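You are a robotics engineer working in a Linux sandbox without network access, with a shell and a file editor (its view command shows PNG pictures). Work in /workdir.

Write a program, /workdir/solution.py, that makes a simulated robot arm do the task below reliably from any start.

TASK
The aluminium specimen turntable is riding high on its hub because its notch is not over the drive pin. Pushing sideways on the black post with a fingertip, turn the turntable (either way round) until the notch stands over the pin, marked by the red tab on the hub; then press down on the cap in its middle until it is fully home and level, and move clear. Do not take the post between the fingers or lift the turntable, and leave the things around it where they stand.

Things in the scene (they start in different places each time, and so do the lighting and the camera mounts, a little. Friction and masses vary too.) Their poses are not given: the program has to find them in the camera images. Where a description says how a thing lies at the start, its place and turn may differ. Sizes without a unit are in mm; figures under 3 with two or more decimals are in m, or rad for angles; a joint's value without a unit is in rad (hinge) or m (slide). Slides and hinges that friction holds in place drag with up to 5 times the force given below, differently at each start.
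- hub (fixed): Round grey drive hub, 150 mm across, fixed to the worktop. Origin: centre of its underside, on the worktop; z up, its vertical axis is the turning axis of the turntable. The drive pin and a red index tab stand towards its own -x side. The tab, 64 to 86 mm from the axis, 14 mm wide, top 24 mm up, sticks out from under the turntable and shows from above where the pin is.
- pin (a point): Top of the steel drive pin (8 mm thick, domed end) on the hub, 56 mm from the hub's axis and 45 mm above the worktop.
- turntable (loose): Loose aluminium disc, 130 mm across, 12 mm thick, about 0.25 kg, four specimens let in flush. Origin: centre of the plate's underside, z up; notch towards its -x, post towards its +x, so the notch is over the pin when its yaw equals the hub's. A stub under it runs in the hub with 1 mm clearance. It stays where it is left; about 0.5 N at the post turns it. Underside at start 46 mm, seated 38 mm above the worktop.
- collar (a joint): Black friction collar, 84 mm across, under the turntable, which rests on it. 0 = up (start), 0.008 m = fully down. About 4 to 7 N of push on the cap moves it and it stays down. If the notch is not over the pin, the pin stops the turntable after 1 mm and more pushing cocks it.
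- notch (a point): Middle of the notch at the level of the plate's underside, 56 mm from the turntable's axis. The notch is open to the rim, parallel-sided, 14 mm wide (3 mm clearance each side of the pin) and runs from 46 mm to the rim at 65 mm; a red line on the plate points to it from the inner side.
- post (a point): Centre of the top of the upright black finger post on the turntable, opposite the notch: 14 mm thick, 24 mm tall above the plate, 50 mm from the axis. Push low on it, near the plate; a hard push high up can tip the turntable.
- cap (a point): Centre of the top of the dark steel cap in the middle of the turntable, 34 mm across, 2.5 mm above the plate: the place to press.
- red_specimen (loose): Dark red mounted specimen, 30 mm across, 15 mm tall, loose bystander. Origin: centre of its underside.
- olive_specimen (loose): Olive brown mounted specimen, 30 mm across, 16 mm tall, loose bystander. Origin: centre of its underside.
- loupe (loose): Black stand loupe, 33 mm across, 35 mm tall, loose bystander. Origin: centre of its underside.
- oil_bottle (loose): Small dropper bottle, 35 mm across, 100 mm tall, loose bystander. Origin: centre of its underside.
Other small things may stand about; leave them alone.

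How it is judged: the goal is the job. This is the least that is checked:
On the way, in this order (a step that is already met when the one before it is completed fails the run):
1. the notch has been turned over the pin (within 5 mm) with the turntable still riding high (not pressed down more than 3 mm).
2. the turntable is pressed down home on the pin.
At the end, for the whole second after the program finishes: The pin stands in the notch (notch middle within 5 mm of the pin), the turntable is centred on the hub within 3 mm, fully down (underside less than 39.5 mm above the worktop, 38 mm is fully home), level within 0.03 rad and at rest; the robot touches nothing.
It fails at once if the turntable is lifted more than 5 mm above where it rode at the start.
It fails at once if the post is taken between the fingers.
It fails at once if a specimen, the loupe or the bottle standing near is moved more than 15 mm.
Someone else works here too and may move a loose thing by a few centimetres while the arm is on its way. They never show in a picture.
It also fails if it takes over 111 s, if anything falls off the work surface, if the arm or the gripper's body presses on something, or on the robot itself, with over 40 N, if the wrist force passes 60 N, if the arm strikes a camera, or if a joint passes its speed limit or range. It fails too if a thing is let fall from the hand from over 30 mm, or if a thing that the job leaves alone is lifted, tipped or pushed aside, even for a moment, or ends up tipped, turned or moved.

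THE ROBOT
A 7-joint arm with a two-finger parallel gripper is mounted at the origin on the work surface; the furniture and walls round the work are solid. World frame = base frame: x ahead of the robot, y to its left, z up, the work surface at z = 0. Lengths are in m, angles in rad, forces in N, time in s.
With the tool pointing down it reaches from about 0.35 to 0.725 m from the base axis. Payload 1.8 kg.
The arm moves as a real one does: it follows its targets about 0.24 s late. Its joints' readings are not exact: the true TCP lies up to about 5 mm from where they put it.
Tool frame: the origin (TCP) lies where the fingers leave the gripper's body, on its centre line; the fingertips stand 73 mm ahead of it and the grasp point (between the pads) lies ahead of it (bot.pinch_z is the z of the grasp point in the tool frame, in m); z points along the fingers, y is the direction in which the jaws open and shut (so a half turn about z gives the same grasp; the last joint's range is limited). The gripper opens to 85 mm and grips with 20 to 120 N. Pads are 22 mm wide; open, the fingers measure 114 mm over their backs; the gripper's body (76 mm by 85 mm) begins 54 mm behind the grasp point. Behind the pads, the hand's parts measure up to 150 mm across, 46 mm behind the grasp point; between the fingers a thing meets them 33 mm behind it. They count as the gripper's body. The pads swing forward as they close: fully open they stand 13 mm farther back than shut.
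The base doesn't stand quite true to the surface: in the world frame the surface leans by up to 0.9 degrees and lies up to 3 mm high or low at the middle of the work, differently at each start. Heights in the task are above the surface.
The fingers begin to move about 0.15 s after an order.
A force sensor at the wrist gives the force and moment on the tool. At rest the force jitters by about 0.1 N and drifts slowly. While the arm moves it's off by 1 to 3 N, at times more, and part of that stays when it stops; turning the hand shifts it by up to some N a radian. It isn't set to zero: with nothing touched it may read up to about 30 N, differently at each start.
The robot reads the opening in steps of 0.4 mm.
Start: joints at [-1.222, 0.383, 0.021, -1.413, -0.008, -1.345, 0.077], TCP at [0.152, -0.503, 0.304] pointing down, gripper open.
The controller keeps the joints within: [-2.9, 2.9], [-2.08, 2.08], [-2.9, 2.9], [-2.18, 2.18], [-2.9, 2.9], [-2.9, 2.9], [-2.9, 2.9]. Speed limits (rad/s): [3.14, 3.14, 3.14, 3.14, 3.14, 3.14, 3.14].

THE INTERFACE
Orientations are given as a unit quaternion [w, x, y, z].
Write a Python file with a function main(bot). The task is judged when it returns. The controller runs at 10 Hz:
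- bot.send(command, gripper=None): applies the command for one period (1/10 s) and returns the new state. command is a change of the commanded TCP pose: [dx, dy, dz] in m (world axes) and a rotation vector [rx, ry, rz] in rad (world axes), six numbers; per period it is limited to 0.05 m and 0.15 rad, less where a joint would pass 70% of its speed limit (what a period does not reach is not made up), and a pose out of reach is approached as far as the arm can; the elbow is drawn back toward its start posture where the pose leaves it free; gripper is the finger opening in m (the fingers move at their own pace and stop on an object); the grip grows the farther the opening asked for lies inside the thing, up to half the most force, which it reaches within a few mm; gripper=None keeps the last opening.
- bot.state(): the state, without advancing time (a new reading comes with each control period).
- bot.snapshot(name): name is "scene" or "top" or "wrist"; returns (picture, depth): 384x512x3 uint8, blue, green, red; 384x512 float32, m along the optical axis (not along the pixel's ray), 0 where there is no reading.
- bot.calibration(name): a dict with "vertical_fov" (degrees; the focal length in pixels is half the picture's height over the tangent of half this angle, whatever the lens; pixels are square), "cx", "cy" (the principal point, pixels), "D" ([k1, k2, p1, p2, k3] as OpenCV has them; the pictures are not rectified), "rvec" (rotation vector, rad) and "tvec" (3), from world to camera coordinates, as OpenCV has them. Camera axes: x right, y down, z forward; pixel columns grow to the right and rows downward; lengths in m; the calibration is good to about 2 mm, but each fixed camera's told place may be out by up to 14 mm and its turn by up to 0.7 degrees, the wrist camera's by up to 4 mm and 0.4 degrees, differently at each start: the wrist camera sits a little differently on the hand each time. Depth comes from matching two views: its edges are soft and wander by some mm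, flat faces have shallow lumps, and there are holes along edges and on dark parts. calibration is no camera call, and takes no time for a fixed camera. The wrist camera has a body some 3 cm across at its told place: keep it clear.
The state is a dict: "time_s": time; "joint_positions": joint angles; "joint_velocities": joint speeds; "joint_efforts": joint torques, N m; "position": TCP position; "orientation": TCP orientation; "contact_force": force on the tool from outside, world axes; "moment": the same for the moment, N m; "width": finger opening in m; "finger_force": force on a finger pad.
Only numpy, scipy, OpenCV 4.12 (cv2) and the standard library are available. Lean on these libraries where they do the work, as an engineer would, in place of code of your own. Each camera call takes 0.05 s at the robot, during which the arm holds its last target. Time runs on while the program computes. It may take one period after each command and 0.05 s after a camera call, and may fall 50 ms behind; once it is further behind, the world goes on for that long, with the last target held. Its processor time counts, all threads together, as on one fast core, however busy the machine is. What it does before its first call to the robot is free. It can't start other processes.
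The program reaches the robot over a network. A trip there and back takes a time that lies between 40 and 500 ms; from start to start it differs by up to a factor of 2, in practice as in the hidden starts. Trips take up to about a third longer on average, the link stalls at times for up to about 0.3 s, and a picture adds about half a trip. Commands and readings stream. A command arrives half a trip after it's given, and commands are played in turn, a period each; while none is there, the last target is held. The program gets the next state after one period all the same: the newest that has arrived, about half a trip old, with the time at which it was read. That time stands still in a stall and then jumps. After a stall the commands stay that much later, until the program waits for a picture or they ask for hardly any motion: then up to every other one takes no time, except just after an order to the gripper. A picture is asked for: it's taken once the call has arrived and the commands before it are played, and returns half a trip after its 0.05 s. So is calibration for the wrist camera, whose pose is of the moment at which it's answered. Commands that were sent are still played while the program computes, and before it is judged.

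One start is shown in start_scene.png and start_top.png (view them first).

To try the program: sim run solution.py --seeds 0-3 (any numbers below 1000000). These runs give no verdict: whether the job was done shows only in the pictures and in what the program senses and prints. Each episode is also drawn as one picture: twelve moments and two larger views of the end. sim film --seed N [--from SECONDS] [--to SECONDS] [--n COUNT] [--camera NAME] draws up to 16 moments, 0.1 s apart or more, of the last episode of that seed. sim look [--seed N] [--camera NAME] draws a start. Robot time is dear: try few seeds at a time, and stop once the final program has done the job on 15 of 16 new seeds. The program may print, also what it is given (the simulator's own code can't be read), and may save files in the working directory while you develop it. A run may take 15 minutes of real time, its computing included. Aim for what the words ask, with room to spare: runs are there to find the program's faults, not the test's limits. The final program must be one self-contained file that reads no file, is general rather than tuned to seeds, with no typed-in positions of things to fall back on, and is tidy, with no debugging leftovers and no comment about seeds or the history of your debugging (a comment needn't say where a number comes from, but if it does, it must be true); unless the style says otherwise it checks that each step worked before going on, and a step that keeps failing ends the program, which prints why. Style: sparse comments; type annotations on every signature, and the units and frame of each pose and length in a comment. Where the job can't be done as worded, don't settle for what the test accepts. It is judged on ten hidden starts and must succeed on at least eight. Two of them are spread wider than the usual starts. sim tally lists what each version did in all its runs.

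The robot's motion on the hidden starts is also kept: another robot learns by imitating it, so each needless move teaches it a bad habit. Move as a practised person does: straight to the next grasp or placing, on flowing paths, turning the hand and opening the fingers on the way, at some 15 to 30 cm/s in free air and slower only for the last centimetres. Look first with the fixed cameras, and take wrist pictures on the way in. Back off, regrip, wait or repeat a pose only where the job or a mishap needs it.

View /workdir/start_scene.png

View /workdir/start_top.png

```bash
cd /workdir; ls -la; sim --help; sim run --help; sim look --help; sim film --help; nproc; python3 -V
```

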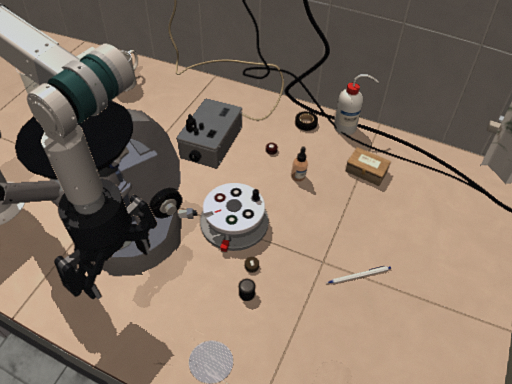

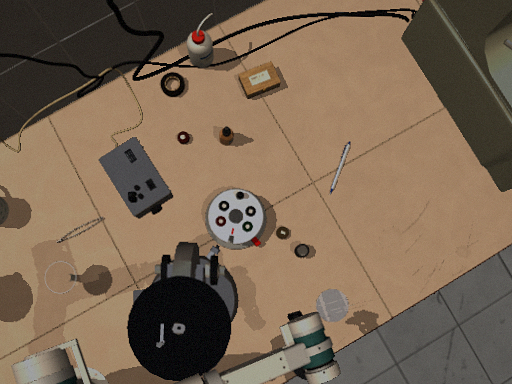

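```text
total 644
drwxr-xr-x  3 agent agent   4096 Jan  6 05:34 .
drwxr-xr-x 23 root  root    4096 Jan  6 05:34 ..
drwxr-xr-x  2 agent agent   4096 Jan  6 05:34 pics
-rw-r--r--  1 agent agent 301375 Jan  1  1970 start_scene.png
-rw-r--r--  1 agent agent 343373 Jan  1  1970 start_top.png
usage: sim [-h] {run,look,film,tally} ...

positional arguments:
  {run,look,film,tally}

options:
  -h, --help            show this help message and exit
usage: sim run [-h] [--seeds SEEDS] [--film] program

positional arguments:
  program

options:
  -h, --help     show this help message and exit
  --seeds SEEDS
  --film
usage: sim look [-h] [--seed SEED] [--camera CAMERA]

options:
  -h, --help       show this help message and exit
  --seed SEED
  --camera CAMERA
usage: sim film [-h] [--seed SEED] [--from START] [--to STOP] [--n N]
                [--camera CAMERA]

options:
  -h, --help       show this help message and exit
  --seed SEED
  --from START
  --to STOP
  --n N
  --camera CAMERA
4
Python 3.13.15
```

```bash
cd /workdir; for s in 1 2 3 4 5 6; do sim look --seed $s; done; ls pics
cat > cap.py <<'E'
import numpy as np, pickle, time
def main(bot):
    d={}
    print(bot.state(), bot.pinch_z, [a for a in dir(bot) if not a.startswith('_')])
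    for n in ['top','scene','wrist']:
        d[n]=(*bot.snapshot(n),bot.calibration(n)); print(n,d[n][2], bot.state()['time_s'])
    d['s']=bot.state()
    pickle.dump(d,open('d_%d.pkl'%(time.time()*1000),'wb'))
E
sim run cap.py --seeds 0; ls
```

```text
picture: /workdir/pics/look_1.png
picture: /workdir/pics/look_2.png
picture: /workdir/pics/look_3.png
picture: /workdir/pics/look_4.png
picture: /workdir/pics/look_5.png
picture: /workdir/pics/look_6.png
look_1.png
look_2.png
look_3.png
look_4.png
look_5.png
look_6.png
seed 0: ran (2.84 s)
  peaks (forces smoothed over 0.04 s; joint_speed as a share of its limit): {'wrist_N': 0.64, 'joint_speed': 0.03}
  printed:
    {'time_s': 0.0, 'joint_positions': array([-1.21967171,  0.38895533,  0.02569333, -1.41730512,  0.00217081,
           -1.3438594 ,  0.07329735]), 'joint_velocities': array([-0.02436191,  0.00225497,  0.0005983 , -0.00074871, -0.00999596,
            0.00815126,  0.0004764 ]), 'joint_efforts': array([-3.42754970e-01, -1.72483217e+01, -8.96376308e-01,  7.37922143e+00,
           -4.17886714e-01, -1.94345934e-03,  2.33868835e-02]), 'position': array([ 0.15719724, -0.50044521,  0.29902491]), 'orientation': array([-7.25752715e-03,  8.05262933e-01, -5.92873320e-01, -4.04763774e-04]), 'contact_force': array([ 2.81183312,  5.38237608, -9.01407833]), 'moment': array([ 0.17647535, -0.00871064,  0.04767145]), 'finger_force': 0.0, 'width': 0.085275} 0.0539 ['MotionError', 'calibration', 'pinch_z', 'send', 'snapshot', 'state']
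    top {'vertical_fov': 37.216305804234416, 'cx': 246.69725540439313, 'cy': 197.24354252198344, 'D': array([-0.11947043,  0.        ,  0.        ,  0.        ,  0.        ]), 'rvec': array([ 2.14170779, -2.14930552,  0.14374949]), 'tvec': array([-0.35555694,  0.50215861,  1.32986669])} 0.3083
    scene {'vertical_fov': 45.33233654559943, 'cx': 255.89406740172188, 'cy': 194.59921397674793, 'D': array([-0.15316844,  0.        ,  0.        ,  0.        ,  0.        ]), 'rvec': array([ 2.29916852, -0.75796507,  0.24662725]), 'tvec': array([-0.59848728,  0.03615263,  1.05342375])} 0.7333
    wrist {'vertical_fov': 49.66145427370051, 'cx': 256.54420419511223, 'cy': 188.46937510598843, 'D': array([-0.0638083,  0.       ,  0.       ,  0.       ,  0.       ]), 'rvec': array([-0.46385398,  3.04646353,  0.43136386]), 'tvec': array([-0.01014636,  0.46947428,  0.51879051])} 1.4083
1 run
cap.py
d_1799213681407.pkl
pics
start_scene.png
start_top.png
```

```bash
cd /workdir; python3 -c "
import cv2,numpy as np,pickle,glob
ims=[cv2.imread(f'pics/look_{i}.png') for i in range(1,7)]
print(ims[0].shape)
cv2.imwrite('m.png',np.vstack([np.hstack(ims[i:i+2]) for i in (0,2,4)]))
d=pickle.load(open(glob.glob('d_*.pkl')[0],'rb'))
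rows=[]
for n in ['top','scene','wrist']:
    im,de,c=d[n]
    R=cv2.Rodrigues(c['rvec'])[0]; print(n,-R.T@c['tvec'],R)
    v=de[de>0]; lo,hi=np.percentile(v,[1,99])
    dd=cv2.applyColorMap(np.clip((de-lo)/(hi-lo)*255,0,255).astype('u1'),cv2.COLORMAP_JET); dd[de==0]=0
    rows.append(np.hstack([im,dd]))
cv2.imwrite('n.png',np.vstack(rows))
"; ls pics
```

View /workdir/m.png

View /workdir/n.png

```text
(384, 512, 3)
top [ 0.30995455 -0.3660526   1.38458048] [[-0.00305666 -0.9999716  -0.00688861]
 [-0.99014799  0.00399084 -0.13996794]
 [ 0.13999146  0.00639291 -0.99013207]]
scene [ 0.11091696 -0.91696614  0.78489881] [[ 0.81121293 -0.5837551  -0.03411097]
 [-0.45190855 -0.58883573 -0.67011279]
 [ 0.371096    0.5590192  -0.74147508]]
wrist [ 0.16202699 -0.57205425  0.36899029] [[-0.95511615 -0.29598917 -0.01198108]
 [-0.28768003  0.91713739  0.27586087]
 [-0.07066353  0.26692589 -0.9611229 ]]
look_1.png
look_2.png
look_3.png
look_4.png
look_5.png
look_6.png
```

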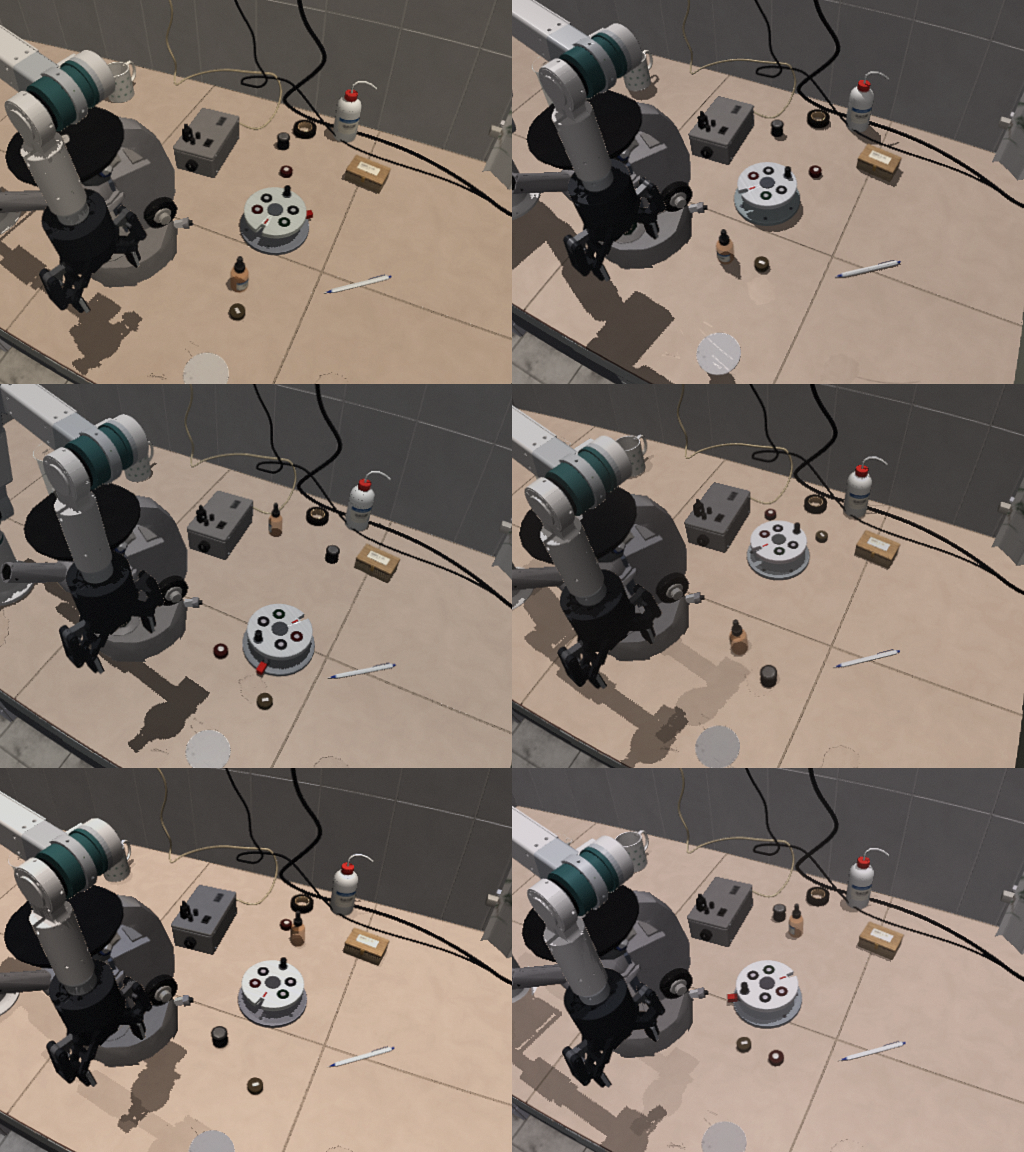

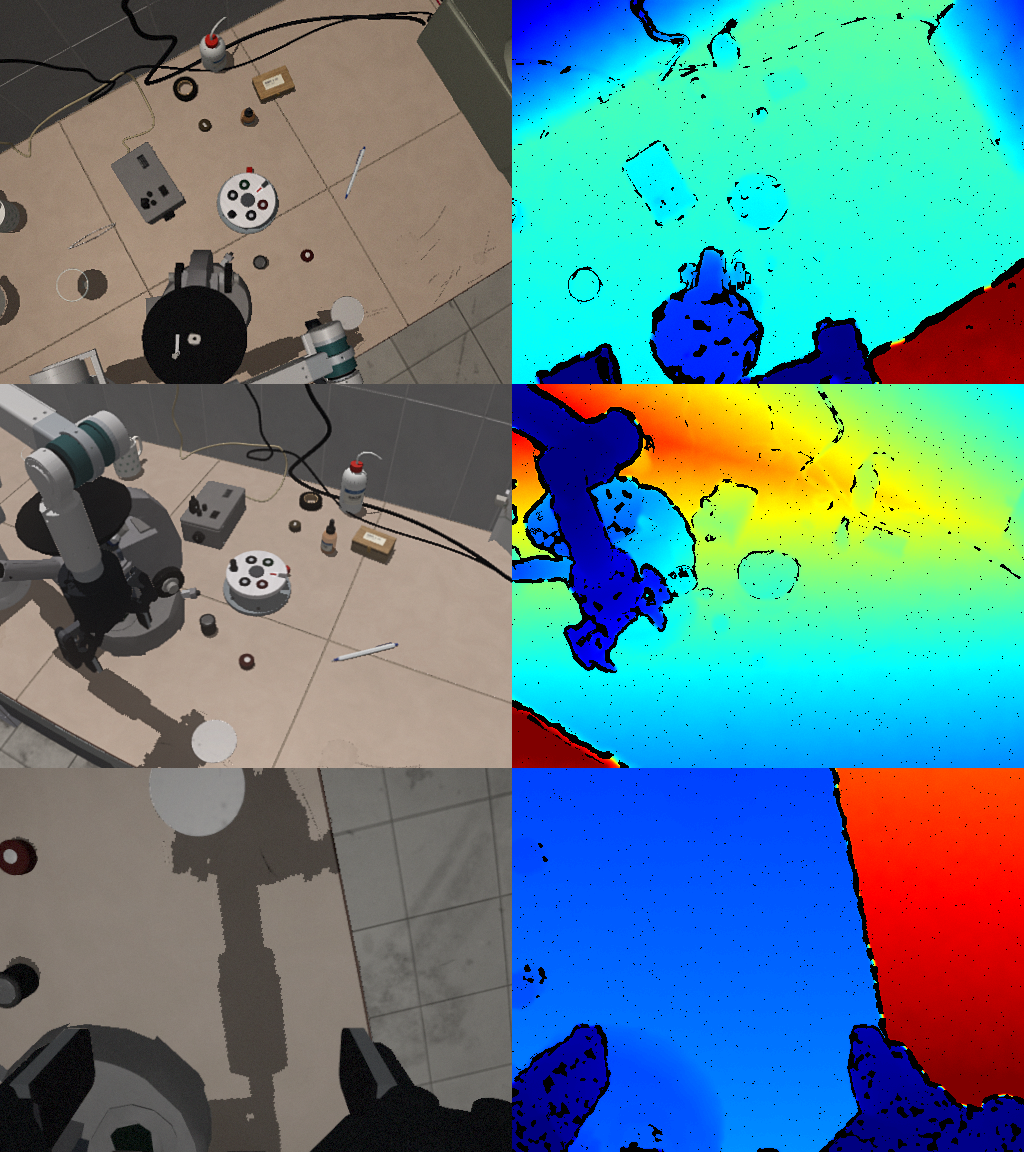

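```bash
cd /workdir; for s in 1 2 3 4 5 6 7 8 9 10 11 12; do sim look --seed $s --camera top >/dev/null; done; ls pics; cat > u.py <<'E'
import cv2,numpy as np,pickle,glob
from scipy.spatial.transform import Rotation as Ro
def K(c):
    f=192/np.tan(np.radians(c['vertical_fov'])/2); return np.array([[f,0,c['cx']],[0,f,c['cy']],[0,0,1]])
def cloud(de,c):
    u,v=np.meshgrid(np.arange(512.),np.arange(384.))
    n=cv2.undistortPoints(np.stack([u,v],-1).reshape(-1,1,2),K(c),c['D']).reshape(384,512,2)
    P=np.dstack([n*de[...,None],de]); R=cv2.Rodrigues(c['rvec'])[0]
    return (P-c['tvec'])@R
E
python3 -c "
from u import *
d=pickle.load(open(glob.glob('d_*.pkl')[0],'rb'))
s=d['s']; Rt=Ro.from_quat(np.roll(s['orientation'],-1)).as_matrix(); c=d['wrist'][2]; R=cv2.Rodrigues(c['rvec'])[0]
print(Rt, Rt.T@(-R.T@c['tvec']-s['position']), Rt.T@R.T)
H=np.zeros((600,600))
for n in ['top','scene']:
    im,de,c=d[n]; P=cloud(de,c)[de>0]
    i=((0.9-P[:,0])/0.0025).astype(int)*1; j=((0.3-P[:,1])/0.0025).astype(int)
    ok=(i>=0)&(i<400)&(j>=0)&(j<480); np.maximum.at(H,(i[ok],j[ok]),P[ok,2])
H=H[:400,:480]
v=cv2.resize(cv2.applyColorMap(np.clip(H/0.4*255,0,255).astype('u1'),cv2.COLORMAP_JET),None,fx=2,fy=2,interpolation=0)
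for x in np.arange(0,0.9,.1): cv2.line(v,(0,int((.9-x)*800)),(960,int((.9-x)*800)),(255,255,255)); cv2.putText(v,'%.1f'%x,(0,int((.9-x)*800)),0,.5,(255,255,255))
for y in np.arange(-.8,0.3,.1): cv2.line(v,(int((.3-y)*800),0),(int((.3-y)*800),800),(255,255,255)); cv2.putText(v,'%.1f'%y,(int((.3-y)*800),15),0,.5,(255,255,255))
cv2.imwrite('n.png',v)
import os
fs=[f for i in range(1,13) for f in glob.glob(f'pics/look_{i}_*top*')] or [f'pics/look_{i}.png' for i in range(1,13)]
ims=[cv2.resize(cv2.imread(f)[70:330,130:390],None,fx=1.5,fy=1.5,interpolation=2) for f in fs]
cv2.imwrite('m.png',np.vstack([np.hstack(ims[i:i+4]) for i in (0,4,8)]))
"
```

View /workdir/m.png

View /workdir/n.png

```text
look_1.png
look_10.png
look_11.png
look_12.png
look_13.png
look_14.png
look_15.png
look_16.png
look_17.png
look_18.png
look_2.png
look_3.png
look_4.png
look_5.png
look_6.png
look_7.png
look_8.png
look_9.png
[[ 0.2960913  -0.95510956  0.00978109]
 [-0.9551148  -0.29596264  0.01272169]
 [-0.00925577 -0.01310884 -0.99987124]] [ 0.06919413  0.01583196 -0.0708847 ] [[ 1.29440847e-05 -9.63704345e-01 -2.66971787e-01]
 [ 9.99999364e-01 -2.88675432e-04  1.09053413e-03]
 [-1.12802067e-03 -2.66971631e-01  9.63703728e-01]]
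```

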